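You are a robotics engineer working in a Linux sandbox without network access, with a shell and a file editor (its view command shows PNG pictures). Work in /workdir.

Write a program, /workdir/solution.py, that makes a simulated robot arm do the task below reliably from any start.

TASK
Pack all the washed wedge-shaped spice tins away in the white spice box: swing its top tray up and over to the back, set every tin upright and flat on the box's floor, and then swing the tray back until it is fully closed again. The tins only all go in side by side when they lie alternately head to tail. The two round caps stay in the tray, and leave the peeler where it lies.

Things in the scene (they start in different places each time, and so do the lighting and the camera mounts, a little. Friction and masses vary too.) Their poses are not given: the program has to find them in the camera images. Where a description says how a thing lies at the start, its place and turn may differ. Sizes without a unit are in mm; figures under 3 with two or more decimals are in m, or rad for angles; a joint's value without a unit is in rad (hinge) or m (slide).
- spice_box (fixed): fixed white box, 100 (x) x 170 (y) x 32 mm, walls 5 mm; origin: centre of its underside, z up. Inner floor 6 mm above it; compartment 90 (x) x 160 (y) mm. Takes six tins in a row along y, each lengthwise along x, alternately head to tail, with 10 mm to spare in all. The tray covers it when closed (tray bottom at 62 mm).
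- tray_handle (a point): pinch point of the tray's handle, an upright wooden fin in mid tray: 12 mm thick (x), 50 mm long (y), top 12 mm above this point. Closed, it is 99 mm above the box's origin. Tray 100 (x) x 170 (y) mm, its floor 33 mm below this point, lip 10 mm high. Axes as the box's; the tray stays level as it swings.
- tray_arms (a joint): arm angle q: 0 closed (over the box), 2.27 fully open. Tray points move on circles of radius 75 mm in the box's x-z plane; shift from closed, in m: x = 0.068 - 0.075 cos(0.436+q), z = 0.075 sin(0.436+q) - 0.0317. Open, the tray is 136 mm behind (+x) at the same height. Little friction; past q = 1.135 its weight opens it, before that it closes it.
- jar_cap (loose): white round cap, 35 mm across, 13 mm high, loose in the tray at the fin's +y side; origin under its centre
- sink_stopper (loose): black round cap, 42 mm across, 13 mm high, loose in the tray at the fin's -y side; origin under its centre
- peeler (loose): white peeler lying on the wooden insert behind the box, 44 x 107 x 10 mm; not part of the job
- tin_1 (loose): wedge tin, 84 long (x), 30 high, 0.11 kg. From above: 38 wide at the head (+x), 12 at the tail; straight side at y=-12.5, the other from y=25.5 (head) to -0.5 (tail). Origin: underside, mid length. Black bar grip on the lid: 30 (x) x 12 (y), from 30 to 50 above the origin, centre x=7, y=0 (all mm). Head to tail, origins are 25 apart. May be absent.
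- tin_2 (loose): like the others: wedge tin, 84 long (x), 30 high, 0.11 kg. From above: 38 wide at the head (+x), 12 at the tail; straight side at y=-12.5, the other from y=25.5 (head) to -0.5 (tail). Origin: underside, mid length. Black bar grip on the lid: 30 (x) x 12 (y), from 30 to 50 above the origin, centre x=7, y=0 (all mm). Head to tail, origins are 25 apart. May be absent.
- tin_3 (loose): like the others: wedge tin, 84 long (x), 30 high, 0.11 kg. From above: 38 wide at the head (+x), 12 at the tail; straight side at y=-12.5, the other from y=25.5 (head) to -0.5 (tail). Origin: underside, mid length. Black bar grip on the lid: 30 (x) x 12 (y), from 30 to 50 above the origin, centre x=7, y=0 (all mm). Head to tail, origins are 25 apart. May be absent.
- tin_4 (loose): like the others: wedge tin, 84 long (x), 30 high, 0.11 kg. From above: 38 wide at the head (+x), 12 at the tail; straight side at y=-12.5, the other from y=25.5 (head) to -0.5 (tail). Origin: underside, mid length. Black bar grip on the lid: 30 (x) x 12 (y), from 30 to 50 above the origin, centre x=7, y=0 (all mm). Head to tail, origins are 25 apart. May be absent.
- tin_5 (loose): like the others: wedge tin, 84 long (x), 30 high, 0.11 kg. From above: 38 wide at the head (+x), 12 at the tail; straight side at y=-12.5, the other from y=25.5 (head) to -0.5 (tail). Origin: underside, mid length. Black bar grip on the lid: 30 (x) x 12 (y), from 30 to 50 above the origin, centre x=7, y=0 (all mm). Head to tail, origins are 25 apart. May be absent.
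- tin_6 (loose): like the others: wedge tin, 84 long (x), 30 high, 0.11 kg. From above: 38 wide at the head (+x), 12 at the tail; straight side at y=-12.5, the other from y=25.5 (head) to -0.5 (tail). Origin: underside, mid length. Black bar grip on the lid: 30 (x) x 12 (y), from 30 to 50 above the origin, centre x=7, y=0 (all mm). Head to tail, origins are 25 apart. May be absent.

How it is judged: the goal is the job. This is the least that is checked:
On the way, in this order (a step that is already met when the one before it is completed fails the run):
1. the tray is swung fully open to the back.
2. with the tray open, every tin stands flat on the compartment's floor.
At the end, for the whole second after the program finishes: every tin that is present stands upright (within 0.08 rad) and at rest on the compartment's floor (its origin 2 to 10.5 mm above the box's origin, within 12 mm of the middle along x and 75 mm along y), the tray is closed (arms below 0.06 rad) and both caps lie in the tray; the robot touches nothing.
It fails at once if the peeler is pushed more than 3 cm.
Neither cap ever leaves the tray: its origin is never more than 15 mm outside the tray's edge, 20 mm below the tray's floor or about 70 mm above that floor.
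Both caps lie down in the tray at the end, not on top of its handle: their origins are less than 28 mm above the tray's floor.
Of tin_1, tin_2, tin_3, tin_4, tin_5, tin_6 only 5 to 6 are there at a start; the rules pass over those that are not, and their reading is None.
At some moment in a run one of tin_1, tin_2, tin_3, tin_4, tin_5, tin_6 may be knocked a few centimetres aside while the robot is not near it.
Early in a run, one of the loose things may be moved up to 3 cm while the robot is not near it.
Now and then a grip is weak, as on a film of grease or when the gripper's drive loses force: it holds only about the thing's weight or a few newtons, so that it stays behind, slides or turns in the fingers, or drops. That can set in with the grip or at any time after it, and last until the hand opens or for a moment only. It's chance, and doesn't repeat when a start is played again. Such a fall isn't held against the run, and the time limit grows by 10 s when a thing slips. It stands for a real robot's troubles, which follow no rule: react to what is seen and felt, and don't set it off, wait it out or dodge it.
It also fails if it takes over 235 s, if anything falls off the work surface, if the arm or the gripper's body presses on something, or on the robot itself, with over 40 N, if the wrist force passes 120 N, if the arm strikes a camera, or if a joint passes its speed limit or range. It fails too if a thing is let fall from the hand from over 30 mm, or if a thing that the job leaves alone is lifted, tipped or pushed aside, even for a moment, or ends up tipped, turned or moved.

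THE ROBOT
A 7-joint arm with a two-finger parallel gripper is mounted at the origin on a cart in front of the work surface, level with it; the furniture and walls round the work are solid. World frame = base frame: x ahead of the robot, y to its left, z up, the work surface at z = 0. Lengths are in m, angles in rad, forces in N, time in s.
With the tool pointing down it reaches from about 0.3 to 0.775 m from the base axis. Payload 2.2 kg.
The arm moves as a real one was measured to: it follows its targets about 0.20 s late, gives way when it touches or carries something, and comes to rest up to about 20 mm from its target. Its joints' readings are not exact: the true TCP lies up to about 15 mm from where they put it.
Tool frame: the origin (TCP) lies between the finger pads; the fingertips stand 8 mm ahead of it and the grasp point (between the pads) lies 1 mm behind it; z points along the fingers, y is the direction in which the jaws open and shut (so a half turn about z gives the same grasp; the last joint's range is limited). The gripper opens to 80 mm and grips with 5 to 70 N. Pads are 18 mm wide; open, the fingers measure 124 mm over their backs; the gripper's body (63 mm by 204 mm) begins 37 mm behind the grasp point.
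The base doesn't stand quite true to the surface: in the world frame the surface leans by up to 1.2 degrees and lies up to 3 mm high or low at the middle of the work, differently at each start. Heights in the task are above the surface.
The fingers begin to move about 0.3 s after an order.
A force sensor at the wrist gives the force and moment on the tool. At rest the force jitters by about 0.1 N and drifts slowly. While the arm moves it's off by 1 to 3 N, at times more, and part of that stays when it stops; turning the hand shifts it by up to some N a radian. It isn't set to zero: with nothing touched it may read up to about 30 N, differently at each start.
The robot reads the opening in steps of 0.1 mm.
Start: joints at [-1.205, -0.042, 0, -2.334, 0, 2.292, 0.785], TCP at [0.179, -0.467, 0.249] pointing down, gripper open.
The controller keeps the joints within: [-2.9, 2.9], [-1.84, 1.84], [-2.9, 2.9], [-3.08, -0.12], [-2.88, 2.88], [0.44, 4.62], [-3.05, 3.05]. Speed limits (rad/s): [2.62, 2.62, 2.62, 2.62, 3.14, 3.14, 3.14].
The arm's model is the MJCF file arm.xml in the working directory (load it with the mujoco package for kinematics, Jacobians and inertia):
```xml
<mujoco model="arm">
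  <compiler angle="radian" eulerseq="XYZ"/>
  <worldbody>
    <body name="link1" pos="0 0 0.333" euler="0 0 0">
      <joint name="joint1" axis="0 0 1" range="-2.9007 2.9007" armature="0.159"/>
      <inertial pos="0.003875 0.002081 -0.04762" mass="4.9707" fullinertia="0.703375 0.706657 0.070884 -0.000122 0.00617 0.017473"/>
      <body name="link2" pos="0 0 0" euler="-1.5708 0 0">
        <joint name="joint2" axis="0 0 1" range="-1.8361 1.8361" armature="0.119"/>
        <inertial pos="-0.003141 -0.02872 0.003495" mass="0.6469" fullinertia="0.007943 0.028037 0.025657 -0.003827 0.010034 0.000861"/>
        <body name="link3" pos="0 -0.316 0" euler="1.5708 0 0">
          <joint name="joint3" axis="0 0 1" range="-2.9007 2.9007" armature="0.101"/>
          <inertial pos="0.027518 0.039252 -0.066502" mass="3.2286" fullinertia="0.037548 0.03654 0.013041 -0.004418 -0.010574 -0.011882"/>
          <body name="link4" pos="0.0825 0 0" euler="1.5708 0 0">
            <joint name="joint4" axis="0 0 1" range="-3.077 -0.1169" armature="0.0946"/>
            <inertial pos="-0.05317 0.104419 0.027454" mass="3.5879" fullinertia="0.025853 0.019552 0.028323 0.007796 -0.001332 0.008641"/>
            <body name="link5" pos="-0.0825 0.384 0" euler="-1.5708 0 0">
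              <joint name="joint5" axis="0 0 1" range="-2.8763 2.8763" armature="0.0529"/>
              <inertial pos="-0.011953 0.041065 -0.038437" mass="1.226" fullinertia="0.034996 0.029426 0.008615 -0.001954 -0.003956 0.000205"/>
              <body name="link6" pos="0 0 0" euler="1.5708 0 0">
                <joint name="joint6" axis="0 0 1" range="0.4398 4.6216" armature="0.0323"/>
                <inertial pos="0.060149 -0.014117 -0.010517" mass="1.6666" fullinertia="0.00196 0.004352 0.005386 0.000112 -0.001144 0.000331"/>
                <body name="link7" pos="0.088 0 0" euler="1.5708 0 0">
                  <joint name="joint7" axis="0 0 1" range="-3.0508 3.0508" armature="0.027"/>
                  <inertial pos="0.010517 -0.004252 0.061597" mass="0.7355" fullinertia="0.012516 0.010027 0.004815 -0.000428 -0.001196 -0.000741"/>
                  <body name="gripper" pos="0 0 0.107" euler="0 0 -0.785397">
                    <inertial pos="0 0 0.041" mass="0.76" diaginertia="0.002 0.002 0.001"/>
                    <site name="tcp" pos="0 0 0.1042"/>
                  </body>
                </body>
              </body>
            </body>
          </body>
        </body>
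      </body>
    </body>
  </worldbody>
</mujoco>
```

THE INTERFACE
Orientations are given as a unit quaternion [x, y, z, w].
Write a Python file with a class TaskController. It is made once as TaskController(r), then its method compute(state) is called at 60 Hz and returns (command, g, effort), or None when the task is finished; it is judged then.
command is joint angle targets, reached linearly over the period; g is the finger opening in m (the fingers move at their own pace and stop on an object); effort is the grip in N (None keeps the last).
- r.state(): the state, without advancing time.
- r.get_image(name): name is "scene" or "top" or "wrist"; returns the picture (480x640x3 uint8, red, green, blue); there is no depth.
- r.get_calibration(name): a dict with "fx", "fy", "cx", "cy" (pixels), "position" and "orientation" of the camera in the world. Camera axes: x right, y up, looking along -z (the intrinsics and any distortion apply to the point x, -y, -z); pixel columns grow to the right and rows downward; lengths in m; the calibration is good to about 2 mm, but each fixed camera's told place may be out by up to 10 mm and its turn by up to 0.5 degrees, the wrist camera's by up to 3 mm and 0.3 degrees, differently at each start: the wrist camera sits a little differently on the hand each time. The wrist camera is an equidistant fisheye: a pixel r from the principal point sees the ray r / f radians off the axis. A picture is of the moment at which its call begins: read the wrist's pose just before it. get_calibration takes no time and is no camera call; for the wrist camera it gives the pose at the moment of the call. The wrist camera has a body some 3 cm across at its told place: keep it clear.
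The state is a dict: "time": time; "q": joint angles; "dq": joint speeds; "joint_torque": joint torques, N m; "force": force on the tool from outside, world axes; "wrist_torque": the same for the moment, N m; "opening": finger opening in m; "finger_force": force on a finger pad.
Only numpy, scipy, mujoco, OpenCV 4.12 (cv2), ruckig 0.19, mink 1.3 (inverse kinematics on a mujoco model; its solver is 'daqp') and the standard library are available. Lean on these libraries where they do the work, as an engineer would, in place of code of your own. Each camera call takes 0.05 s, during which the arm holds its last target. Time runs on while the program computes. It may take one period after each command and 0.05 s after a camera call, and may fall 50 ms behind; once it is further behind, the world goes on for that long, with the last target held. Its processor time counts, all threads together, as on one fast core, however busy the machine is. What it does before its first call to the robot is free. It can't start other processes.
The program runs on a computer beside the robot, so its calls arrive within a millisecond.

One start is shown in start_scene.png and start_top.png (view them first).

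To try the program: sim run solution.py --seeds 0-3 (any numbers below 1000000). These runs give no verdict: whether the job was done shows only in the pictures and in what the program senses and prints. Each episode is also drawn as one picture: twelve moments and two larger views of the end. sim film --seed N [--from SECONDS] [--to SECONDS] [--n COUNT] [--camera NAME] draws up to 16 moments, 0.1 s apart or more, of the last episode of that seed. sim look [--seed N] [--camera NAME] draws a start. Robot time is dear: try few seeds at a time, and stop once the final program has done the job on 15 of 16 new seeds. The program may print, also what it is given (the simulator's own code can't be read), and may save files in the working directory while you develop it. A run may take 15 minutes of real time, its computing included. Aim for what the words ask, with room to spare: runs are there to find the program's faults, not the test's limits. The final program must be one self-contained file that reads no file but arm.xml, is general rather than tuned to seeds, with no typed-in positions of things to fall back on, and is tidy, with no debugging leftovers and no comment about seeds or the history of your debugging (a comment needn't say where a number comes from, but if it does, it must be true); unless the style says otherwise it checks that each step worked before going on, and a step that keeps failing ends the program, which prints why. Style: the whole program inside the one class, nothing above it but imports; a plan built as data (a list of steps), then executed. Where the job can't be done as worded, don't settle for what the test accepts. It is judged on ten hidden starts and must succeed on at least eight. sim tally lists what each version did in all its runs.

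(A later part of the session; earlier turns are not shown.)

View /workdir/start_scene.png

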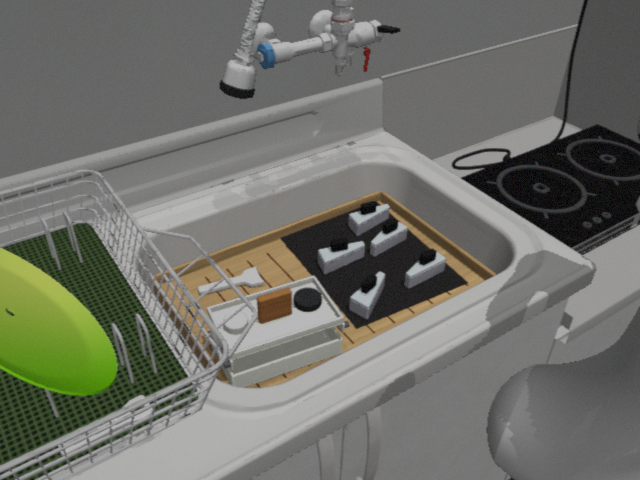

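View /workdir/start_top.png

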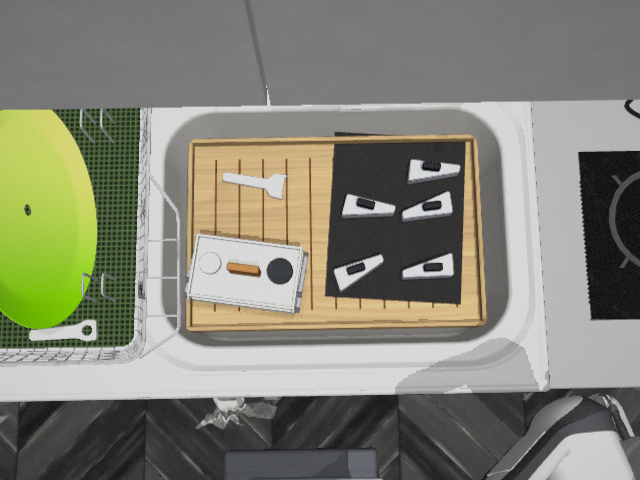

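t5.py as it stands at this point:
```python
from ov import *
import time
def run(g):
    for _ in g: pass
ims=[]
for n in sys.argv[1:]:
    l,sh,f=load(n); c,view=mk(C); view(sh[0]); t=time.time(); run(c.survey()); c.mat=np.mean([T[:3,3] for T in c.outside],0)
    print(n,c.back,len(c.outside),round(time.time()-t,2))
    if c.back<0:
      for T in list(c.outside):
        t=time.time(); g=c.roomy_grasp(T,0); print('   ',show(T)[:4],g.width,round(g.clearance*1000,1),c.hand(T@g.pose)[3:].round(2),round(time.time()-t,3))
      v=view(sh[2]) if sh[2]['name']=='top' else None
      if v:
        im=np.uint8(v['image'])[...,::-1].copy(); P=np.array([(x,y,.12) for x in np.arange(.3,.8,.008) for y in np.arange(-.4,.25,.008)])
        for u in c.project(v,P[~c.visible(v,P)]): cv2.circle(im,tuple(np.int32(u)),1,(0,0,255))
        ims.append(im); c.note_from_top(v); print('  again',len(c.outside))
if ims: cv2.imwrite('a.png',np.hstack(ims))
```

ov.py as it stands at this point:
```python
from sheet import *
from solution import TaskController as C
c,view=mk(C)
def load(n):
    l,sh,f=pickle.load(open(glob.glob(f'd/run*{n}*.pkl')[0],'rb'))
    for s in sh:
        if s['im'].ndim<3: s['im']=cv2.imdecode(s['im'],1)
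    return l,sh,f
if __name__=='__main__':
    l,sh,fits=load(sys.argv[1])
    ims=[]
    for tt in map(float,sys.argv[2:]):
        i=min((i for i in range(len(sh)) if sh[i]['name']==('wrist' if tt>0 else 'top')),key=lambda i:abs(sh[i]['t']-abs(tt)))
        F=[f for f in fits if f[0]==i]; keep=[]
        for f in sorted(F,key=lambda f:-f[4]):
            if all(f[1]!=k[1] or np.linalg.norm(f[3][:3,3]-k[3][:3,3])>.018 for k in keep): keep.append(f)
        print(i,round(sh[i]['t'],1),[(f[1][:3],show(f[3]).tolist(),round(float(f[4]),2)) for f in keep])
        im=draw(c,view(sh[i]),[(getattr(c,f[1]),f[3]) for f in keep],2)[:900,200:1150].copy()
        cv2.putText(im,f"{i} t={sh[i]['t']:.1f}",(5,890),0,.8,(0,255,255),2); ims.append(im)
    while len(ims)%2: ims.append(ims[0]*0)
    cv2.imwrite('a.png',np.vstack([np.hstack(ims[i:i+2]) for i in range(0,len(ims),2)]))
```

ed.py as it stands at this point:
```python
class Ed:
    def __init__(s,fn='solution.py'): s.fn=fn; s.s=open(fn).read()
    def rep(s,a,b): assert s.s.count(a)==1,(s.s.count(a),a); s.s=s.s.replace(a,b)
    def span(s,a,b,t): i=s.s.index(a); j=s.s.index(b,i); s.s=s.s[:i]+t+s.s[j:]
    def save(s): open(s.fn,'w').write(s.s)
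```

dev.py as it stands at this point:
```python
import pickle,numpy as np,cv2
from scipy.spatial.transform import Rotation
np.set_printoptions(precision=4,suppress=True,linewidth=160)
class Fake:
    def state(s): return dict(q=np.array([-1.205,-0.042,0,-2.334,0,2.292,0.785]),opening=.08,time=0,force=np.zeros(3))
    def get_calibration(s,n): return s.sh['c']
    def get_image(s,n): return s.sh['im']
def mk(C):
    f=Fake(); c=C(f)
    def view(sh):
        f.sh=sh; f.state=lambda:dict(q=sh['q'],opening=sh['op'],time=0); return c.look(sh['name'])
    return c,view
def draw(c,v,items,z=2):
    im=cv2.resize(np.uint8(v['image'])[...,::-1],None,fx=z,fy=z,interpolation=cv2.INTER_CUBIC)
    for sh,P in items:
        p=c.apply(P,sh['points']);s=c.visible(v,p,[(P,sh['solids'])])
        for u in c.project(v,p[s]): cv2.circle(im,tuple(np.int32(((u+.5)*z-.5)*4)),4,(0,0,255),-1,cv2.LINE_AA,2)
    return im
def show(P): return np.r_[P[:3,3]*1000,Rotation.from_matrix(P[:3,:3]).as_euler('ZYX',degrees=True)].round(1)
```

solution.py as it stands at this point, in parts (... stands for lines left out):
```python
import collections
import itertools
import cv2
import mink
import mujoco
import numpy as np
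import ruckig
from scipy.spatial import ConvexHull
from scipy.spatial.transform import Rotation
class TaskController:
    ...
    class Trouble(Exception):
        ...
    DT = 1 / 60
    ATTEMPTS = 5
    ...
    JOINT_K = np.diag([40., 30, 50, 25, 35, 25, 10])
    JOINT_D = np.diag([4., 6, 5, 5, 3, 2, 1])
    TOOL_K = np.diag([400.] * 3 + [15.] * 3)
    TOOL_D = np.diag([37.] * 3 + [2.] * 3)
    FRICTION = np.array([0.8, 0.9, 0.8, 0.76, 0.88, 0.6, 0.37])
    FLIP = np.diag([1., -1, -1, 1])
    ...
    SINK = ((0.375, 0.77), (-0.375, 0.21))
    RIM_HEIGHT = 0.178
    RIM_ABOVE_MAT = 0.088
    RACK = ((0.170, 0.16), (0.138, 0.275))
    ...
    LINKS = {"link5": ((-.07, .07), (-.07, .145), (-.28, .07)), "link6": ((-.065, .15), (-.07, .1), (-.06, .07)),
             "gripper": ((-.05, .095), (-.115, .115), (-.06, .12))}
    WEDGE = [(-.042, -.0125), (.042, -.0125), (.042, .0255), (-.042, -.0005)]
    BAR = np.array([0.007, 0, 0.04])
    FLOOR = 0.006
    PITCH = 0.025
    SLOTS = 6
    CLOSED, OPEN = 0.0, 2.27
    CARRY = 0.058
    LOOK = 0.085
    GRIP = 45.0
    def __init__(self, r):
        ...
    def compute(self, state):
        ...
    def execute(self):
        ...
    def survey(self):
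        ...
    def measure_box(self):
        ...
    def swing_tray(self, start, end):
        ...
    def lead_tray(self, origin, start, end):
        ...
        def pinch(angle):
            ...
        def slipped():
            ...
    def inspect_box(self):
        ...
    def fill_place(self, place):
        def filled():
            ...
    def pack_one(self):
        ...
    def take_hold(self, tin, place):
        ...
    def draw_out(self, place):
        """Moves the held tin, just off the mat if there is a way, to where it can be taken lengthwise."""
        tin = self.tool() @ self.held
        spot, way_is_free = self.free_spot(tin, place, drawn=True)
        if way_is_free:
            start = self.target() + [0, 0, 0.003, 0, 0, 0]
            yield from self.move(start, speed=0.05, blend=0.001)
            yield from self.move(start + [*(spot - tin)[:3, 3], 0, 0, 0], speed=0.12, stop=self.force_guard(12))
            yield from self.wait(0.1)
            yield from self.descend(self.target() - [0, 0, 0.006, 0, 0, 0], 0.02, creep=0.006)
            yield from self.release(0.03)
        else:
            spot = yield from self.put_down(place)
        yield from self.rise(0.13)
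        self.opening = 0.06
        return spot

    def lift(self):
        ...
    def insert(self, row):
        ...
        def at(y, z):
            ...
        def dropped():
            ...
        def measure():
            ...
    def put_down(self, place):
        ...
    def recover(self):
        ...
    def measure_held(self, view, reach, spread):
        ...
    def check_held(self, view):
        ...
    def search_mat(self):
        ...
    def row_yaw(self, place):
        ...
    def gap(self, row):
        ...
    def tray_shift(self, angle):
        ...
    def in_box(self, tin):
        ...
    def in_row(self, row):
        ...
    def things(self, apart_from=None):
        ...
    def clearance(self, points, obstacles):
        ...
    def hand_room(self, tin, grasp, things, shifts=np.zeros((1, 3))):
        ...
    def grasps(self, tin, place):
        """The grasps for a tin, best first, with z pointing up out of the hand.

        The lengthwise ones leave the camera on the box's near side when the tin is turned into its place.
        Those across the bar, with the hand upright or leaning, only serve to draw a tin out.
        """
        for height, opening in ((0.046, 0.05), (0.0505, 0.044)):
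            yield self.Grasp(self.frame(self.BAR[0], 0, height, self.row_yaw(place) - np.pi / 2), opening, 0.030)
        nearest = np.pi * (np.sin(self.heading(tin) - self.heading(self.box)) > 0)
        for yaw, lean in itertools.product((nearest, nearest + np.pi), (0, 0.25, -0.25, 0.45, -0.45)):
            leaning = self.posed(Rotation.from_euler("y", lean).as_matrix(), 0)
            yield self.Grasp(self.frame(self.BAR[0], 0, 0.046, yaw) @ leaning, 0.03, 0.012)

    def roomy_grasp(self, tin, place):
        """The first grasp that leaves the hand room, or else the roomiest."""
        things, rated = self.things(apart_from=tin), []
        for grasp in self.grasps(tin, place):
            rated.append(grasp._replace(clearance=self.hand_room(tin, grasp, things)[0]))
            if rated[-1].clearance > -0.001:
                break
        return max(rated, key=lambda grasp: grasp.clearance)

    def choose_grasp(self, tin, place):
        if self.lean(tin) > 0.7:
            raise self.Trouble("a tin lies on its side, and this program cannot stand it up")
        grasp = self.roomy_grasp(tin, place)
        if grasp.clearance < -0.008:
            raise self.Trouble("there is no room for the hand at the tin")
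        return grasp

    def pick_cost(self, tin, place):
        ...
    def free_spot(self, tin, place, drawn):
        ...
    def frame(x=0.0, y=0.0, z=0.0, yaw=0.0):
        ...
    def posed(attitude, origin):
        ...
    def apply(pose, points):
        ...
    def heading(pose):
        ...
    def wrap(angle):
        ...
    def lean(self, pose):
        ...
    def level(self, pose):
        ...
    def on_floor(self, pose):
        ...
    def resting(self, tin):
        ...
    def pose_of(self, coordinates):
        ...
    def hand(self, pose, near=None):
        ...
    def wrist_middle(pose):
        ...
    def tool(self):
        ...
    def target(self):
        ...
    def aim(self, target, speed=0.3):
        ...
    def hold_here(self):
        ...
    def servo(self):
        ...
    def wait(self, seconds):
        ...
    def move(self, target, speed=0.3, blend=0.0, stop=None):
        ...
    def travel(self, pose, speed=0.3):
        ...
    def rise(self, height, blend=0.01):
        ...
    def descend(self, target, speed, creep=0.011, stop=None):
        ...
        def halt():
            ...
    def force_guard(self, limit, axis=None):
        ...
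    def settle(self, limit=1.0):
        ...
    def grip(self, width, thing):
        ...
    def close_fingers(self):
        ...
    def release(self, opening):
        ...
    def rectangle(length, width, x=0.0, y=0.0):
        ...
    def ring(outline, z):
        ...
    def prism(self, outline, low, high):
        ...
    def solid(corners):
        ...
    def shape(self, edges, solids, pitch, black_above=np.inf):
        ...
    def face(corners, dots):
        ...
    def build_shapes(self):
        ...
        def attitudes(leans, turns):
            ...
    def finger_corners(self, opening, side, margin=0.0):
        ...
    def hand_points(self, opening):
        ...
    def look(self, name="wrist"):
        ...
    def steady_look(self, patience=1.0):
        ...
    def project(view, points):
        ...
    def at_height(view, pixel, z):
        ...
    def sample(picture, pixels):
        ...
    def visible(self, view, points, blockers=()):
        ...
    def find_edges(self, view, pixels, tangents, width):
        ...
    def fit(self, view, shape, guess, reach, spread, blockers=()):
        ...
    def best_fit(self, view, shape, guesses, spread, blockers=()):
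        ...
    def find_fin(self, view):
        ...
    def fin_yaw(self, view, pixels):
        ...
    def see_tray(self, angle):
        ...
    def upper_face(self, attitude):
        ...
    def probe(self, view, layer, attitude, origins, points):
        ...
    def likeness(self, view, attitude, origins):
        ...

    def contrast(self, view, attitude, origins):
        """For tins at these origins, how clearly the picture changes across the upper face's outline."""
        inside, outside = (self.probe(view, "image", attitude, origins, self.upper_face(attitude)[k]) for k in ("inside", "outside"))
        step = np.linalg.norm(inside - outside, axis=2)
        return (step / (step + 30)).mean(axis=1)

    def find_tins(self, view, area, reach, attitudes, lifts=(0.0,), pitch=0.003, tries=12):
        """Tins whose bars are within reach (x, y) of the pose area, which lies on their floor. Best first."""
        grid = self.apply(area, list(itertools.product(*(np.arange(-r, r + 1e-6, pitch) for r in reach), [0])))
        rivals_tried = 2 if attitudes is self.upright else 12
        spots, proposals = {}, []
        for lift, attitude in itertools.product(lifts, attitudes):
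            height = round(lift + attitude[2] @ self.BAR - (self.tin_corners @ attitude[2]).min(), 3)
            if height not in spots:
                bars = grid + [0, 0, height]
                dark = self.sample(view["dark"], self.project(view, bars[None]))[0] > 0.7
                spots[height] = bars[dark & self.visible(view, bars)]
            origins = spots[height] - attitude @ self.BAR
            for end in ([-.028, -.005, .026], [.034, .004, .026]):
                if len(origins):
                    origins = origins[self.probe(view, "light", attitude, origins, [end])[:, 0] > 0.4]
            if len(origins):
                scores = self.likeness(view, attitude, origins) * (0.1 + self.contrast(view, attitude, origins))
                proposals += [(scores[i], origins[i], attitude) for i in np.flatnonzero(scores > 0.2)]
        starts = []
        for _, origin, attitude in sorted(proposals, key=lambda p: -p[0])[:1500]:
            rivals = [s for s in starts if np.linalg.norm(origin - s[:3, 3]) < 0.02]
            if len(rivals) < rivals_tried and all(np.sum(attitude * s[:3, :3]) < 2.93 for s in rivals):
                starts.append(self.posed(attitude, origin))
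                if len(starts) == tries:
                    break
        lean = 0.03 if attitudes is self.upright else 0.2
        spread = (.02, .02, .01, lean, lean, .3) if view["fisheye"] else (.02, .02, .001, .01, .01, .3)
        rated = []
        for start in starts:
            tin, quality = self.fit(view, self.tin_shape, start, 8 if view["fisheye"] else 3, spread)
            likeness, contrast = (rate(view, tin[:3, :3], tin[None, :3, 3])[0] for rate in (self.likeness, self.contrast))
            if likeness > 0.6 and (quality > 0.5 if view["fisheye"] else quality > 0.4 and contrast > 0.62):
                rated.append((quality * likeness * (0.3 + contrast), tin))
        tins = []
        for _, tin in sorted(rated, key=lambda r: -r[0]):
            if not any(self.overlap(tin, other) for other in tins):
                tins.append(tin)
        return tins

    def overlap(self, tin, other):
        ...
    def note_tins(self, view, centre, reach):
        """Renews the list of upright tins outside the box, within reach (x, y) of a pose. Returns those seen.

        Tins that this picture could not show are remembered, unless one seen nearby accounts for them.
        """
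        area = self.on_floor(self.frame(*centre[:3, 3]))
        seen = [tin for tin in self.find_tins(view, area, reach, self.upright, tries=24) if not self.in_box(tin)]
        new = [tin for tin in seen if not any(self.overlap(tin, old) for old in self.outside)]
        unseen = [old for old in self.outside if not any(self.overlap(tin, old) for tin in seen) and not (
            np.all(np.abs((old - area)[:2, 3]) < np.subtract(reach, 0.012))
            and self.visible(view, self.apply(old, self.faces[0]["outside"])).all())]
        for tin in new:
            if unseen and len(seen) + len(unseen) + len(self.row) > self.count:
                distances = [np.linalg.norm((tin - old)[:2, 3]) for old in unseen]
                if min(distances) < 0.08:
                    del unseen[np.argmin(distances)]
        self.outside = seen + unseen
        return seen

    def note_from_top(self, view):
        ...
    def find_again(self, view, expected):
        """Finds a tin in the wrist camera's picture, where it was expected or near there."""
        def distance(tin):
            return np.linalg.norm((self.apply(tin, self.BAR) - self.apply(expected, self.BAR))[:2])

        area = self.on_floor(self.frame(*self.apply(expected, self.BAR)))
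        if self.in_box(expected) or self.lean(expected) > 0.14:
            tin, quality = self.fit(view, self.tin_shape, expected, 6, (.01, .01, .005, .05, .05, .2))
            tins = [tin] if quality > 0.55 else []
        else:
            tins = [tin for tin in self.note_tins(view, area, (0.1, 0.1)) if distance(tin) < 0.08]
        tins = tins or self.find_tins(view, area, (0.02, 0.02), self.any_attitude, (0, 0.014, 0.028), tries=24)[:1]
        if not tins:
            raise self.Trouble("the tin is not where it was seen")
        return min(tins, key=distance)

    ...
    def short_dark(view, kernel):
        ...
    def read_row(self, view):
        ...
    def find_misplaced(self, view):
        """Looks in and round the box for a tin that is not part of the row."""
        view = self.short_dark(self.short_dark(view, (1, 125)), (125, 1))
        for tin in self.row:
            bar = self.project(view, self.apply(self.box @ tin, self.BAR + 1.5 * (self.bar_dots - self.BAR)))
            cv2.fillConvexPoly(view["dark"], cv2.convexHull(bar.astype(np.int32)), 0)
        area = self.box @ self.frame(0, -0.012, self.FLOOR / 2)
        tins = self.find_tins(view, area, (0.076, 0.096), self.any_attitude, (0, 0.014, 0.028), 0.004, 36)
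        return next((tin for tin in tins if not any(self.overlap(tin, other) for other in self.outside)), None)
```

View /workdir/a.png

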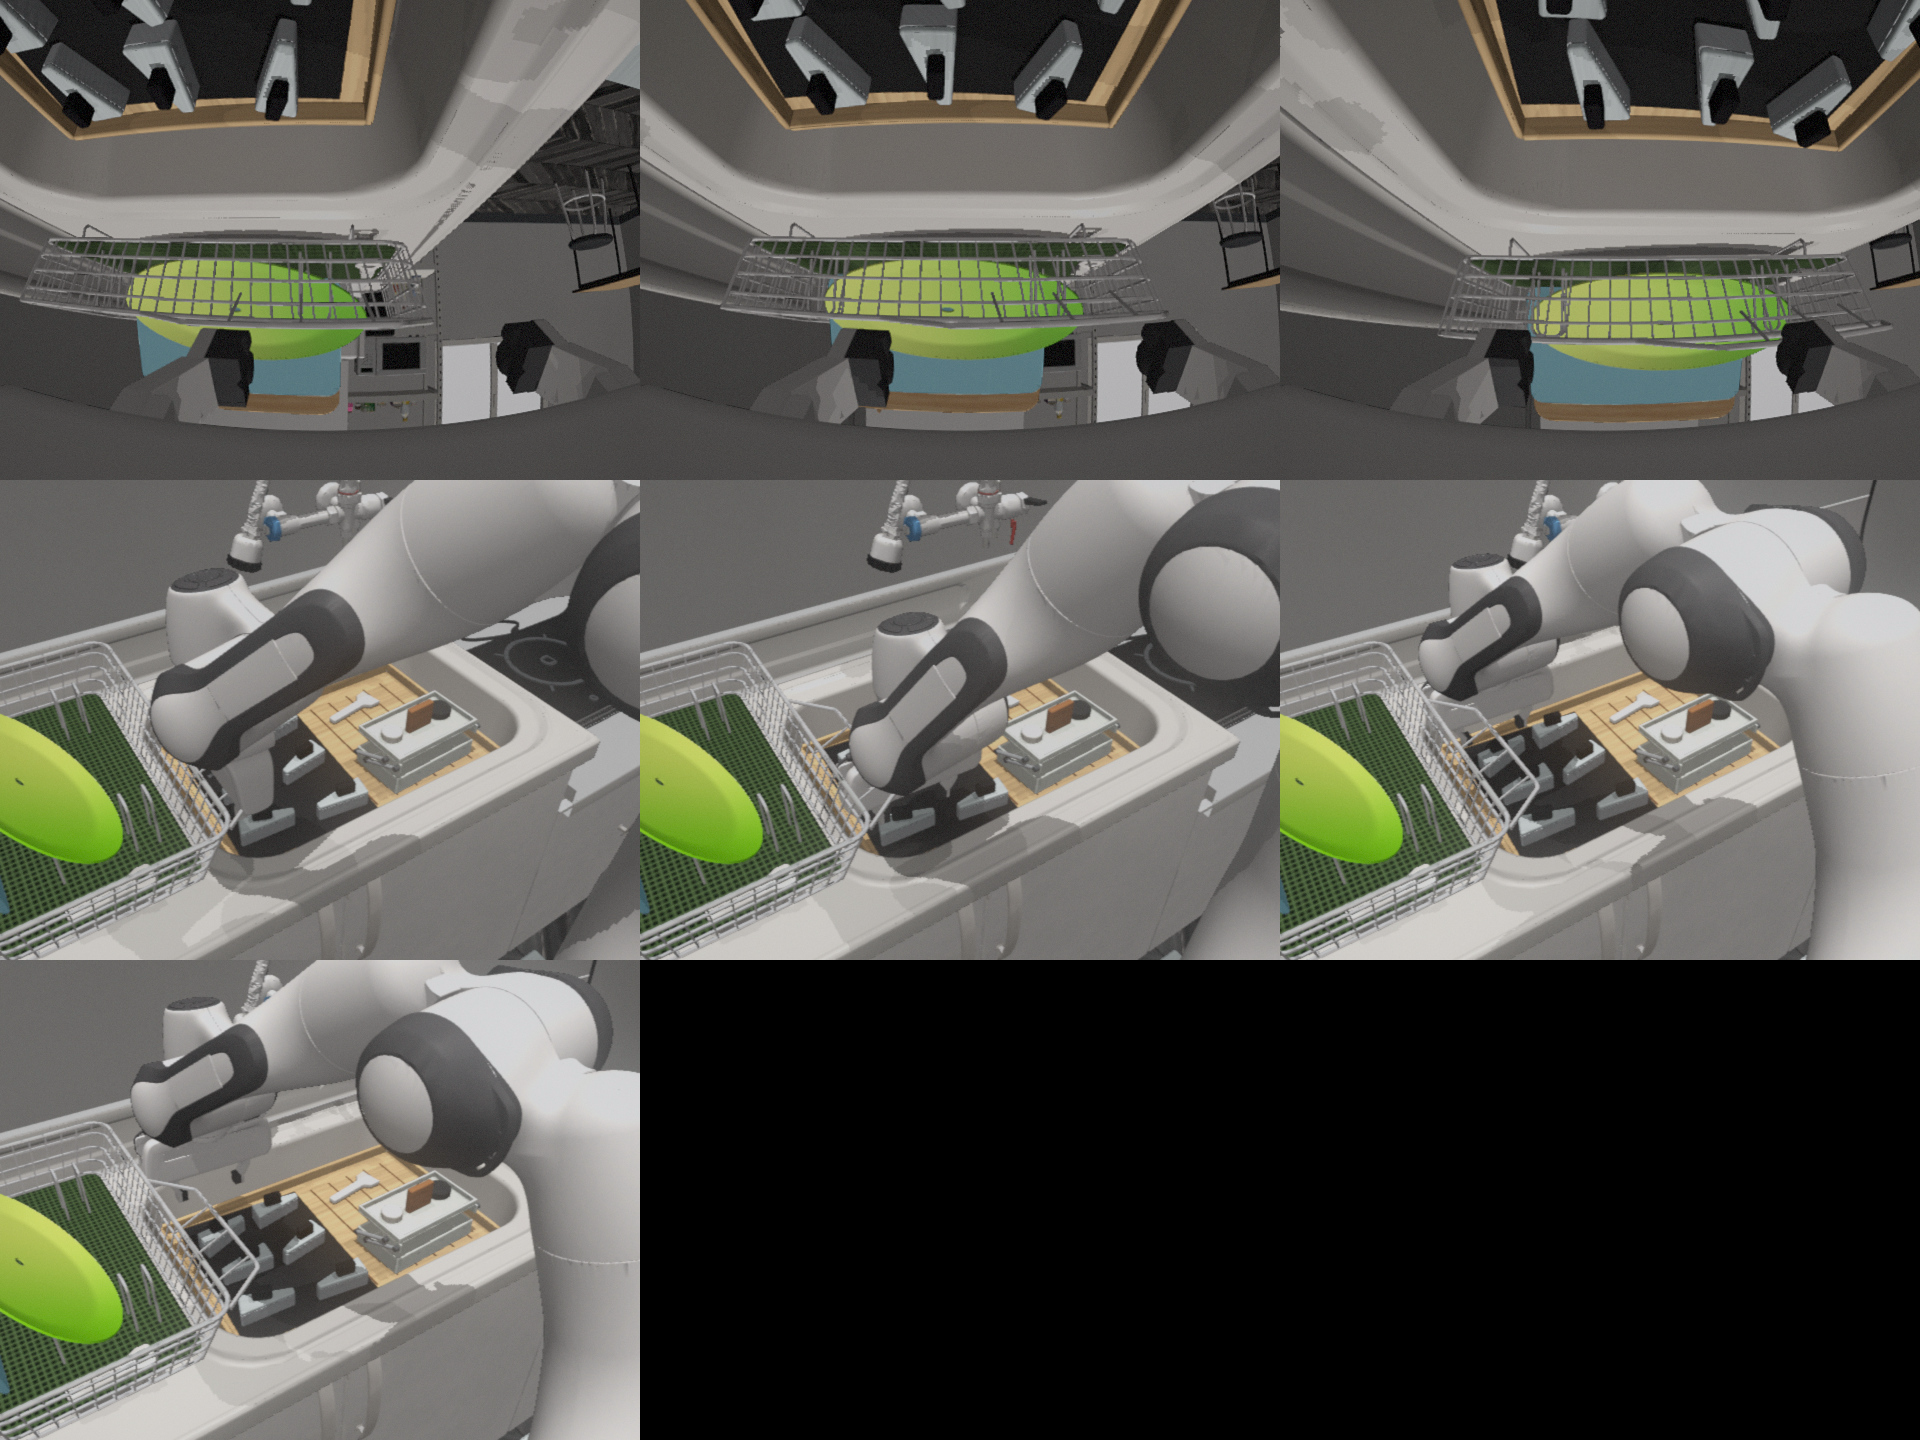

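```bash
cd /workdir; sed -i "s/^class Fake:/class Fake:\n    sh=dict(c=dict(position=np.array([0.2193,-0.5238,0.3325])))/" dev.py; python t5.py 58299 88143 96331 55295 56356
cat > t6.py <<'E'
from ov import *
import time
for n in sys.argv[1:]:
    l,sh,fits=load(n)
    B=[f for f in fits if f[1]=='box_shape'][0][3]; c.box=B; c.back=1 if abs(c.heading(B))<1 else -1
    for i,x in enumerate(sh):
        z=None
        if x['name']!='wrist': continue
        v=view(x); p=c.apply(np.linalg.inv(B),v['tool'][:3,3])
        if p[1]<-.11 and p[2]>.115:
            c.outside=[];c.row=[]; t=time.time(); T=c.note_tins(v,v['tool'],(.1,.1)); t=time.time()-t
            print(n,round(x['t']),round(t,2),[(int(a[0,3]*1000),int(a[1,3]*1000),round(float(c.fit(v,c.tin_shape,a,2,(.01,)*6)[1]),2),round(float(c.contrast(v,a[:3,:3],a[None,:3,3])[0]),2)) for a in T])
E
python t6.py 22415 38165 82806
```

View /workdir/a.png

```text
58299 -1 5 0.38
    [517.1  89.9  90.  101.2] 0.012 10.7 [1.77 0.44 0.08] 0.007
    [446.1 -14.4  90.  106. ] 0.03 10.5 [ 3.42  0.   -0.  ] 0.001
    [541.1 -12.   90.  -69.2] 0.03 5.1 [ 0.36 -0.   -0.  ] 0.001
    [435.4  95.6  90.  -89. ] 0.012 -4.3 [-1.55  0.   -0.  ] 0.011
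    [609.4  98.   90.   81.8] 0.012 4.5 [ 1.43  0.45 -0.07] 0.007
  again 5
88143 -1 6 0.37
    [654.4 -39.2  90.   82.8] 0.03 4.9 [3.02 0.   0.  ] 0.002
    [644.1  67.9  90.   93.6] 0.012 10.7 [1.63 0.25 0.02] 0.005
    [451.2 -35.2  90.  -98.3] 0.03 29.0 [-0.14  0.   -0.  ] 0.001
    [554.5 -28.7  90.  -80.6] 0.03 5.0 [ 0.16  0.   -0.  ] 0.001
    [557.5  70.7  90.  -94.5] 0.012 15.6 [ 1.49  0.25 -0.02] 0.005
    [471.2  82.1  90.   69.2] 0.012 -11.0 [ 1.21  0.23 -0.09] 0.011
  again 6
96331 -1 6 0.42
    [527.3 -53.   90.  -88.2] 0.03 11.0 [ 0.03  0.   -0.  ] 0.002
    [ 640.5  -74.6   90.  -113.8] 0.03 4.3 [-0.41  0.   -0.  ] 0.002
    [440.9 -50.8  90.   72.3] 0.03 6.8 [ 2.83  0.   -0.  ] 0.002
    [661.3  32.1  90.   60. ] 0.012 1.2 [ 1.05 -0.   -0.  ] 0.004
    [575.4  47.6  90.   81.4] 0.012 21.0 [ 1.42  0.25 -0.04] 0.006
    [ 475.6   68.2   90.  -113.7] 0.012 -4.4 [-1.98 -0.   -0.  ] 0.013
  again 6
55295 1 5 0.34
56356 1 6 0.4
22415 16 0.35 [(628, -153, 0.81, 0.77), (654, -258, 0.83, 0.78), (529, -151, 0.88, 0.72), (548, -264, 0.73, 0.74)]
22415 31 0.35 [(531, -148, 0.89, 0.82), (552, -260, 0.92, 0.83), (453, -156, 0.77, 0.73)]
22415 47 0.34 [(550, -258, 0.8, 0.91), (456, -256, 0.83, 0.79), (475, -337, 0.5, 0.38)]
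22415 56 0.37 [(550, -258, 0.86, 0.91), (457, -254, 0.84, 0.78), (472, -351, 0.54, 0.33)]
22415 73 0.32 [(454, -154, 0.89, 0.8), (553, -258, 0.73, 0.76)]
22415 88 0.34 [(662, -288, 0.8, 0.76)]
22415 106 0.2 [(549, -261, 0.91, 0.79)]
22415 116 0.21 [(550, -259, 0.9, 0.8), (528, -341, 0.5, 0.4)]
38165 16 0.38 [(456, -119, 0.88, 0.77), (554, -117, 0.82, 0.81), (542, -221, 0.75, 0.72), (658, -108, 0.7, 0.75)]
38165 30 0.26 [(460, -118, 0.88, 0.83)]
38165 46 0.1 [(500, -272, 0.87, 0.76), (464, -229, 0.67, 0.71)]
38165 63 0.06 [(467, -228, 0.9, 0.83)]
38165 79 0.34 [(662, -217, 0.82, 0.8)]
38165 96 0.23 [(661, -111, 0.79, 0.85)]
38165 114 0.07 [(509, -168, 0.88, 0.83)]
82806 17 0.34 [(544, -246, 0.89, 0.9), (464, -238, 0.83, 0.74)]
82806 31 0.19 [(462, -122, 0.89, 0.75), (566, -128, 0.81, 0.78)]
82806 48 0.39 [(663, -154, 0.84, 0.75), (563, -133, 0.81, 0.62)]
82806 100 0.26 [(565, -131, 0.89, 0.76)]
82806 115 0.34 [(540, -251, 0.77, 0.73), (627, -256, 0.81, 0.75)]
82806 132 0.08 [(543, -248, 0.91, 0.77)]
```

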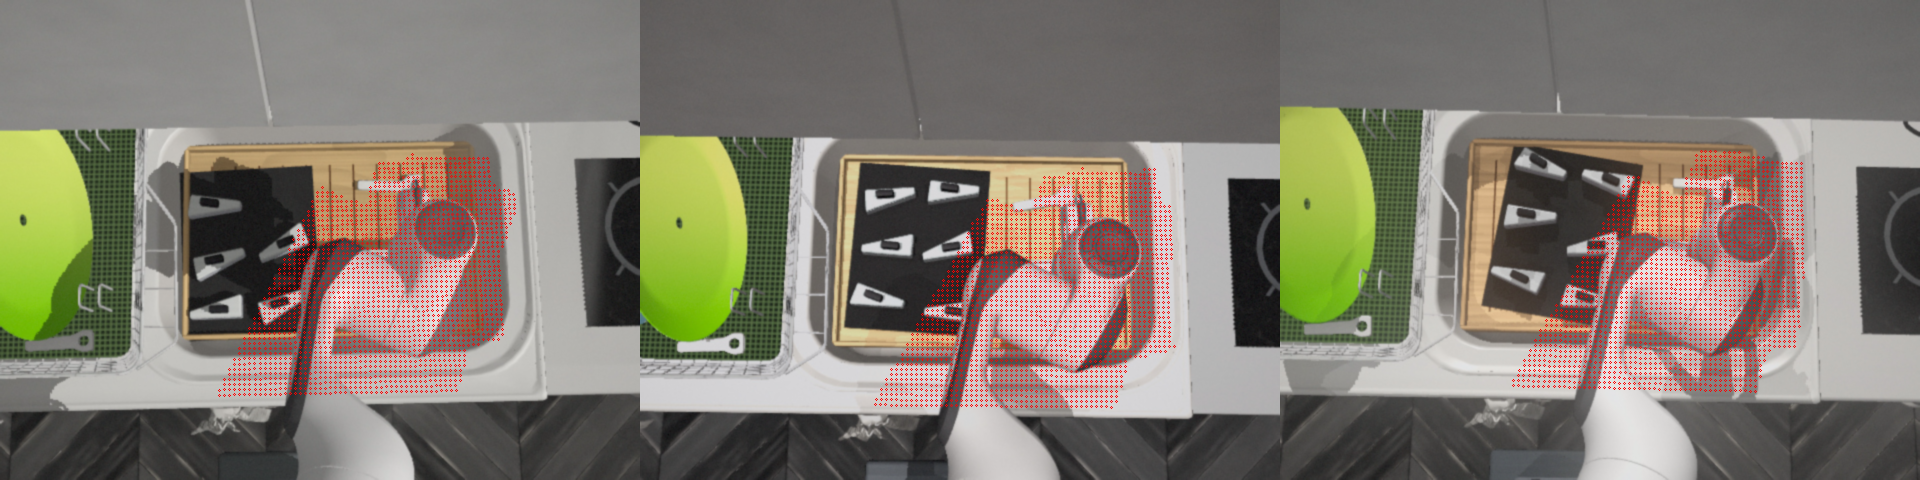

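```bash
cd /workdir; python - <<'E'
from ed import *
e=Ed()
e.span("        for yaw, lean in itertools.product((nearest","    def roomy_grasp",'''        for rock, height, yaw, lean in itertools.product((0, 0.14, -0.14), (0.046, 0.0505), (nearest, nearest + np.pi),
                                                         (0, 0.25, -0.25, 0.45, -0.45)):
            leaning = self.posed(Rotation.from_euler("XY", (rock, lean)).as_matrix(), 0)
            yield self.Grasp(self.frame(self.BAR[0], 0, height, yaw) @ leaning, 0.032, 0.012)

''')
e.rep('''            if likeness > 0.6 and (quality > 0.5 if view["fisheye"] else quality > 0.4 and contrast > 0.62):''','''            if likeness > 0.6 and quality > 0.5 and contrast > least_contrast:''')
e.rep("pitch=0.003, tries=12):","pitch=0.003, tries=24, least_contrast=0.58):")
e.rep("self.upright, tries=24)","self.upright)")
e.rep("(0, 0.014, 0.028), tries=24)[:1]","(0, 0.014, 0.028), least_contrast=0.2)[:1]")
e.rep("(0, 0.014, 0.028), 0.004, 36)","(0, 0.014, 0.028), 0.004, 36, 0.2)")
e.rep("start = self.target() + [0, 0, 0.003, 0, 0, 0]","start = self.target() + [0, 0, 0.005, 0, 0, 0]")
e.rep("self.target() - [0, 0, 0.006, 0, 0, 0], 0.02, creep=0.006)","self.target() - [0, 0, 0.008, 0, 0, 0], 0.02)")
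e.save()
E
python t5.py 58299 88143 96331 55295 56356; python - <<'E'
from ov import *
import time
c.back=-1;c.box=c.frame(.49,-.21,.088,np.pi);c.mat=np.array([.55,.03,.088])
for x in (.425,.44,.46,.48,.55):
  for y in (.07,.095,.115):
    o=[]
    for th in (-.45,-.2,0,.2,.45):
        T=c.frame(x,y,.088,np.pi/2+th)@c.frame(-.007); c.outside=[c.frame(x+.085,y,.088,1.57)]
        g=c.roomy_grasp(T,0); o.append('%5.1f(%4.1f,%5.2f,%5.2f)'%(g.clearance*1000,*c.hand(T@g.pose)[3:]))
    t=time.time();s,ok=c.free_spot(T,0,True)
    print(x,y,*o,s[:2,3].round(3),ok,round(time.time()-t,2))
E
```

```text
58299 -1 5 0.4
    [517.1  89.9  90.  101.2] 0.012 10.7 [1.77 0.44 0.08] 0.007
    [446.1 -14.4  90.  106. ] 0.03 10.5 [ 3.42  0.   -0.  ] 0.001
    [541.1 -12.   90.  -69.2] 0.03 5.1 [ 0.36 -0.   -0.  ] 0.001
    [435.4  95.6  90.  -89. ] 0.012 -0.5 [-1.55  0.   -0.  ] 0.015
    [609.4  98.   90.   81.8] 0.012 4.5 [ 1.43  0.45 -0.07] 0.007
  again 5
88143 -1 6 0.4
    [654.4 -39.2  90.   82.8] 0.03 4.9 [3.02 0.   0.  ] 0.002
    [644.1  67.9  90.   93.6] 0.012 10.7 [1.63 0.25 0.02] 0.005
    [451.2 -35.2  90.  -98.3] 0.03 29.0 [-0.14  0.   -0.  ] 0.001
    [554.5 -28.7  90.  -80.6] 0.03 5.0 [ 0.16  0.   -0.  ] 0.001
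    [557.5  70.7  90.  -94.5] 0.012 15.6 [ 1.49  0.25 -0.02] 0.005
    [471.2  82.1  90.   69.2] 0.012 0.7 [-1.95  0.28  0.04] 0.042
  again 6
96331 -1 6 0.39
    [527.3 -53.   90.  -88.2] 0.03 11.0 [ 0.03  0.   -0.  ] 0.002
    [ 640.5  -74.6   90.  -113.8] 0.03 4.3 [-0.41  0.   -0.  ] 0.002
    [440.9 -50.8  90.   72.3] 0.03 6.8 [ 2.83  0.   -0.  ] 0.002
    [661.3  32.1  90.   60. ] 0.012 1.2 [ 1.05 -0.   -0.  ] 0.004
    [575.4  47.6  90.   81.4] 0.012 21.0 [ 1.42  0.25 -0.04] 0.007
    [ 475.6   68.2   90.  -113.7] 0.012 0.1 [-1.98 -0.   -0.  ] 0.021
  again 6
55295 1 5 0.41
56356 1 6 0.35
0.425 0.07   2.0(-2.0, 0.06, 0.13)   0.5(-1.8,-0.00, 0.00)   0.5(-1.6,-0.00, 0.00)   0.5(-1.4,-0.00, 0.00)  -0.6( 2.0, 0.17, 0.23) [0.464 0.016] True 0.12
0.425 0.095  -2.4(-2.0, 0.29, 0.01)  -0.9(-1.8, 0.27, 0.08)  -0.9(-1.6, 0.25, 0.14)   0.7(-1.4, 0.22, 0.18)  -1.4(-1.1, 0.17, 0.23) [0.464 0.016] True 0.1
0.425 0.115  -9.3(-2.0, 0.29, 0.01)  -0.9(-1.8, 0.27, 0.08)  -0.9(-1.6, 0.25, 0.14)   0.7(-1.4, 0.22, 0.18)  -4.5(-1.2, 0.35, 0.31) [0.464 0.016] True 0.1
0.44 0.07   0.7( 1.1, 0.29, 0.01)   0.5(-1.8,-0.00, 0.00)   0.5(-1.6,-0.00, 0.00)   0.5(-1.4,-0.00, 0.00)   1.0( 2.0, 0.17, 0.23) [0.464 0.016] True 0.11
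0.44 0.095   0.7(-2.0, 0.29, 0.01)   0.7(-1.8, 0.27, 0.08)   1.7(-1.6, 0.25, 0.14)  -0.6(-1.4, 0.22, 0.18)  -1.4(-1.1, 0.17, 0.23) [0.464 0.016] True 0.12
0.44 0.115  -7.7( 1.1, 0.46,-0.08)   0.7(-1.8, 0.27, 0.08)   1.7(-1.6, 0.25, 0.14)  -0.6(-1.4, 0.22, 0.18)  -3.0(-1.2, 0.35, 0.31) [0.464 0.016] True 0.11
0.46 0.07  -0.6( 1.1, 0.29, 0.01)   0.5(-1.8,-0.00, 0.00)   0.5(-1.6,-0.00, 0.00)   0.5(-1.4,-0.00, 0.00)  -0.9( 2.0, 0.41, 0.20) [0.464 0.016] True 0.1
0.46 0.095  -0.6(-2.0, 0.29, 0.01)  -0.6(-1.8, 0.27, 0.08)  -0.6(-1.6, 0.25, 0.14)   1.0(-1.4, 0.22, 0.18)  -0.9( 2.0, 0.41, 0.20) [0.464 0.016] True 0.11
0.46 0.115  -4.5(-2.1, 0.46,-0.08)  -0.6(-1.8, 0.27, 0.08)  -0.6(-1.6, 0.25, 0.14)   1.0(-1.4, 0.22, 0.18)  -0.9( 2.0, 0.41, 0.20) [0.464 0.016] True 0.1
0.48 0.07   1.0( 1.1, 0.29, 0.01)   0.5(-1.8,-0.00, 0.00)   3.0( 1.6, 0.25,-0.00)   2.6( 1.8, 0.25, 0.05)   4.0( 2.0, 0.23, 0.11) [0.479 0.016] True 0.11
0.48 0.095   1.0(-2.0, 0.29, 0.01)  -0.1( 1.3, 0.47, 0.04)   3.0( 1.6, 0.45,-0.00)   5.5( 1.8, 0.44, 0.09)   8.0( 2.0, 0.41, 0.20) [0.479 0.016] True 0.1
0.48 0.115  -2.9(-2.1, 0.46,-0.08)   2.0(-1.8, 0.27, 0.08)  -0.8( 1.6, 0.45,-0.00)  -0.5( 1.8, 0.44, 0.09)  -0.0( 2.0, 0.41, 0.20) [0.479 0.016] True 0.11
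0.55 0.07   5.2( 1.1, 0.23,-0.11)   9.4( 1.4, 0.25,-0.05)  15.4( 1.6, 0.25,-0.00)  15.6( 1.8, 0.25, 0.05)  17.1( 2.0, 0.23, 0.11) [0.55  0.016] True 0.1
0.55 0.095   6.1( 1.1, 0.41,-0.20)   6.9( 1.4, 0.44,-0.09)  12.7( 1.6, 0.45,-0.00)  12.7( 1.8, 0.44, 0.09)  13.0( 2.0, 0.41, 0.20) [0.55  0.016] True 0.09
0.55 0.115  -0.0(-2.0, 0.41,-0.20)   5.3(-1.8, 0.25,-0.05)  -0.8( 1.6, 0.45,-0.00)  -0.5( 1.8, 0.44, 0.09)  -0.0( 2.0, 0.41, 0.20) [0.55  0.016] True 0.11
```

```bash
cd /workdir; sed -i 's/grasp.clearance < -0.008/grasp.clearance < -0.012/' solution.py; cat solution.py wrap.py > w.py; sim run w.py --seeds 20,22,25 > o.txt; cut -c1-230 o.txt
```

```text
seed 20: ran (146.02 s, 4.58 s of it while the program computed)
  peaks (forces smoothed over 0.04 s; joint_speed as a share of its limit): {'wrist_N': 7.5, 'joint_speed': 0.55}
  printed:
    14.9 row [] out 5 mis None box [477.9, -187.3, 90.5, -178.9, 0.5, 2.4]
      21.6 held [1.1, 7.2, -46.3, -90.1, 0.6, 1.9] clear 8.2 h 0.0460 w 0.030 q3 0.00 q7 0.45 at [ 0.55 -0.02  0.14  0.37 -0.04 -0.01] out 4
    29.4 row [[-0.7, -7.1, 5.6, 1.4]] out 4 mis None box [478.1, -187.3, 90.6, -178.9, 0.6, 2.4]
      35.2 held [0.6, -7.2, -45.9, 90.0, -0.3, -1.0] clear 17.7 h 0.0460 w 0.030 q3 -0.00 q7 0.56 at [ 0.45 -0.    0.13  0.3  -0.04 -0.01] out 3
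    40.2 row [[-0.7, -7.0, 5.7, 1.3]] out 4 mis None box [478.0, -187.4, 90.5, -178.9, 0.6, 2.4]
    40.2 s, fill place 2: the tin slipped from the fingers
      45.9 held [0.6, -7.3, -45.9, 90.1, -0.3, -0.8] clear 23.9 h 0.0460 w 0.030 q3 -0.00 q7 0.52 at [ 0.46 -0.    0.13  0.34 -0.04 -0.01] out 3
    55.8 row [[-3.2, 24.4, 6.0, -0.3], [-1.1, -0.7, 5.7, -2.1]] out 3 mis None box [477.9, -187.5, 90.4, -178.9, 0.6, 2.4]
      63.0 held [3.4, 6.0, -50.6, -0.6, -13.1, 8.8] clear 2.3 h 0.0505 w 0.012 q3 -0.00 q7 2.21 at [ 0.44  0.1   0.13 -1.56  0.2   0.13] out 2
      71.5 held [-0.6, 7.3, -46.3, -89.9, 0.3, 0.1] clear 14.0 h 0.0460 w 0.030 q3 0.00 q7 0.89 at [ 0.44  0.02  0.13  0.02 -0.04 -0.01] out 2
    82.0 row [[-3.4, 47.7, 5.9, 1.6], [-0.7, 23.8, 6.0, 2.1], [-0.6, -1.6, 5.6, 0.8]] out 2 mis None box [477.8, -187.4, 90.5, -178.9, 0.6, 2.4]
      87.4 held [-25.3, -0.5, -38.9, -0.3, 26.0, -0.6] clear 10.0 h 0.0460 w 0.012 q3 0.00 q7 -1.37 at [0.52 0.1  0.13 1.78 0.4  0.08] out 1
      95.9 held [0.2, -7.3, -46.0, 90.3, -0.2, -0.6] clear 9.1 h 0.0460 w 0.030 q3 0.00 q7 0.68 at [ 0.53  0.02  0.13  0.21 -0.04 -0.01] out 1
    106.0 row [[-3.5, 69.3, 6.2, 0.3], [-0.8, 42.5, 5.9, -0.0], [-2.9, 17.5, 6.1, -0.1], [-0.5, -5.8, 5.7, -1.6]] out 1 mis None box [477.9, -187.5, 90.2, -179.0, 0.6, 2.4]
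      114.4 held [16.1, 0.2, -43.3, 179.9, 13.6, -1.5] clear 9.1 h 0.0460 w 0.012 q3 0.00 q7 2.38 at [ 0.62  0.11  0.13 -1.71  0.21 -0.04] out 0
      125.5 held [-1.1, 6.5, -46.4, -90.1, -0.7, -1.7] clear 9.6 h 0.0460 w 0.030 q3 0.00 q7 -2.13 at [ 0.62  0.02  0.14  3.   -0.04 -0.01] out 0
    135.1 row [[-3.4, 68.9, 6.1, 1.7], [-0.8, 42.5, 6.0, -0.2], [-2.8, 17.7, 6.1, -0.4], [-0.3, -7.2, 6.0, 0.6], [-0.5, -31.7, 5.6, -0.1]] out 0 mis None box [478.0, -187.4, 90.2, -179.0, 0.6, 2.4]
    Done: 5 tins packed and the tray closed
    saved d/run028_30998.pkl
seed 22: ran (148.12 s, 4.78 s of it while the program computed)
  peaks (forces smoothed over 0.04 s; joint_speed as a share of its limit): {'wrist_N': 9.84, 'joint_speed': 0.49}
  printed:
    15.3 row [] out 6 mis None box [486.1, -215.7, 87.1, -176.3, -0.1, 2.5]
      21.3 held [-1.6, 7.3, -46.4, -89.8, 0.5, -0.9] clear 32.7 h 0.0460 w 0.030 q3 -0.00 q7 0.90 at [ 0.46 -0.04  0.13 -0.12 -0.04 -0.  ] out 5
    29.9 row [[-0.5, -6.8, 5.9, -0.0]] out 5 mis None box [486.2, -215.6, 87.0, -176.3, -0.1, 2.5]
      36.0 held [-0.3, -8.6, -45.8, 90.1, 1.1, 0.3] clear 8.8 h 0.0460 w 0.030 q3 -0.00 q7 -2.55 at [ 0.56 -0.04  0.13  3.33 -0.04 -0.  ] out 4
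    46.3 row [[-3.4, 19.1, 5.9, -0.3], [-0.5, -6.0, 5.9, -0.5]] out 4 mis None box [486.1, -215.7, 86.9, -176.3, -0.1, 2.4]
      52.0 held [-0.5, 6.0, -46.5, -90.1, -0.8, -0.7] clear 9.9 h 0.0460 w 0.030 q3 -0.00 q7 -2.25 at [ 0.66 -0.04  0.13  3.04 -0.04 -0.  ] out 3
    62.1 row [[-3.5, 43.0, 6.0, -1.2], [-0.3, 18.8, 6.0, 0.7], [-0.9, -6.0, 5.8, -0.1]] out 3 mis None box [486.1, -215.8, 86.8, -176.3, -0.1, 2.4]
      67.7 held [-3.0, -0.3, -46.8, -180.0, -13.7, -0.3] clear 19.1 h 0.0460 w 0.012 q3 -0.00 q7 -0.94 at [ 0.56  0.06  0.13  1.51  0.21 -0.02] out 2
      75.9 held [0.1, -8.5, -45.9, 90.1, 0.9, 0.2] clear 7.5 h 0.0460 w 0.030 q3 0.00 q7 -2.20 at [ 0.56  0.02  0.13  3.08 -0.04 -0.  ] out 2
    86.0 row [[-3.6, 69.5, 6.1, 0.8], [-0.8, 44.9, 6.0, -0.5], [-2.8, 18.6, 6.0, -1.0], [-0.4, -6.3, 5.8, -0.5]] out 2 mis None box [486.1, -215.6, 86.8, -176.3, -0.1, 2.4]
      95.0 held [16.5, 4.1, -43.3, -179.1, 13.8, -7.7] clear 1.3 h 0.0460 w 0.012 q3 0.00 q7 2.48 at [ 0.48  0.09  0.13 -1.93  0.24  0.05] out 1
      106.2 held [-0.1, 5.8, -46.5, -90.1, -1.0, -0.5] clear 20.5 h 0.0460 w 0.030 q3 0.00 q7 -1.93 at [ 0.48  0.    0.13  2.8  -0.04 -0.  ] out 1
    115.5 row [[-3.6, 68.1, 5.9, -0.7], [-0.8, 45.0, 5.9, -0.3], [-2.8, 18.8, 5.9, -0.2], [-0.1, -5.8, 5.9, 0.0], [-0.2, -31.8, 5.7, -0.2]] out 1 mis None box [486.1, -215.6, 86.8, -176.3, -0.1, 2.3]
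      120.5 held [-18.0, 0.2, -47.7, -1.4, 13.8, -0.4] clear 11.5 h 0.0460 w 0.012 q3 -0.00 q7 -1.00 at [0.65 0.07 0.13 1.65 0.21 0.02] out 0
      128.8 held [-0.4, -7.5, -46.2, 90.2, -0.3, -0.0] clear 8.0 h 0.0460 w 0.030 q3 -0.00 q7 0.78 at [ 0.65  0.02  0.13  0.09 -0.04 -0.  ] out 0
    137.1 row [[-3.7, 68.0, 5.9, -0.8], [-0.9, 45.1, 5.9, -0.2], [-2.1, 19.8, 6.0, 0.4], [-0.3, -5.8, 5.9, 0.1], [-0.3, -31.6, 5.7, -0.1], [-0.6, -60.6, 6.4, -0.5]] out 0 mis None box [486.1, -215.7, 86.6, -176.3, -0.1, 2.3]
    Done: 6 tins packed and the tray closed
    saved d/run029_87314.pkl
seed 25: ran (102.17 s, 6.27 s of it while the program computed)
  peaks (forces smoothed over 0.04 s; joint_speed as a share of its limit): {'wrist_N': 7.72, 'joint_speed': 0.5}
  printed:
    15.4 row [] out 6 mis None box [486.6, -222.7, 90.7, 172.5, -0.6, 2.4]
      21.2 held [-1.0, 9.0, -46.3, -90.1, 0.3, -0.5] clear 9.4 h 0.0460 w 0.030 q3 -0.00 q7 0.69 at [ 0.54 -0.06  0.13  0.04 -0.04  0.02] out 5
    29.7 row [[-0.2, -6.9, 5.7, -0.3]] out 5 mis None box [486.8, -222.6, 90.8, 172.6, -0.6, 2.3]
      35.7 held [-1.3, -4.9, -46.1, 90.0, -0.8, 0.6] clear 19.9 h 0.0460 w 0.030 q3 -0.00 q7 1.04 at [ 0.46 -0.04  0.13 -0.28 -0.04  0.02] out 4
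    41.0 row [[-0.1, -7.0, 5.8, -0.2]] out 5 mis None box [486.7, -222.6, 90.8, 172.5, -0.6, 2.3]
    41.0 s, fill place 2: the tin slipped from the fingers
      47.0 held [-1.3, -4.9, -46.1, 90.0, -0.7, 0.5] clear 18.6 h 0.0460 w 0.030 q3 -0.00 q7 1.05 at [ 0.45 -0.05  0.13 -0.29 -0.04  0.02] out 4
    57.7 row [[-3.5, 18.6, 5.9, -0.6], [-0.4, -6.1, 5.6, -0.3]] out 4 mis None box [486.7, -222.7, 90.8, 172.5, -0.6, 2.3]
    66.2 row [[-3.4, 18.6, 6.0, -0.6], [-0.5, -6.3, 5.6, -0.4]] out 4 mis None box [486.6, -222.7, 90.6, 172.5, -0.6, 2.3]
    66.2 s, fill place 3: the hand met something above the tin
    74.8 row [[-3.4, 18.5, 5.9, -0.6], [-0.6, -6.2, 5.7, 0.3]] out 4 mis None box [486.6, -222.6, 90.8, 172.5, -0.6, 2.3]
    74.8 s, fill place 3: the hand met something above the tin
    83.2 row [[-3.3, 18.6, 5.9, -0.7], [-0.5, -6.0, 5.6, 0.0]] out 4 mis None box [486.6, -222.6, 90.8, 172.5, -0.6, 2.3]
    83.2 s, fill place 3: the hand met something above the tin
    91.8 row [[-3.4, 18.5, 5.9, -0.7], [-0.5, -6.1, 5.7, 0.4]] out 4 mis None box [486.6, -222.6, 90.8, 172.5, -0.6, 2.3]
    91.8 s, fill place 3: the hand met something above the tin
    100.2 row [[-3.4, 18.5, 5.9, -0.7], [-0.5, -6.1, 5.7, 0.4]] out 4 mis None box [486.6, -222.6, 90.8, 172.5, -0.6, 2.3]
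    100.2 s, fill place 3: the hand met something above the tin
    Stopped: could not fill place 3 in 5 attempts: the hand met something above the tin
    saved d/run027_80927.pkl
seed 20 drawn, picture: /workdir/pics/film_33_20.png
seed 22 drawn, picture: /workdir/pics/film_33_22.png
seed 25 drawn, picture: /workdir/pics/film_33_25.png
3 run
```

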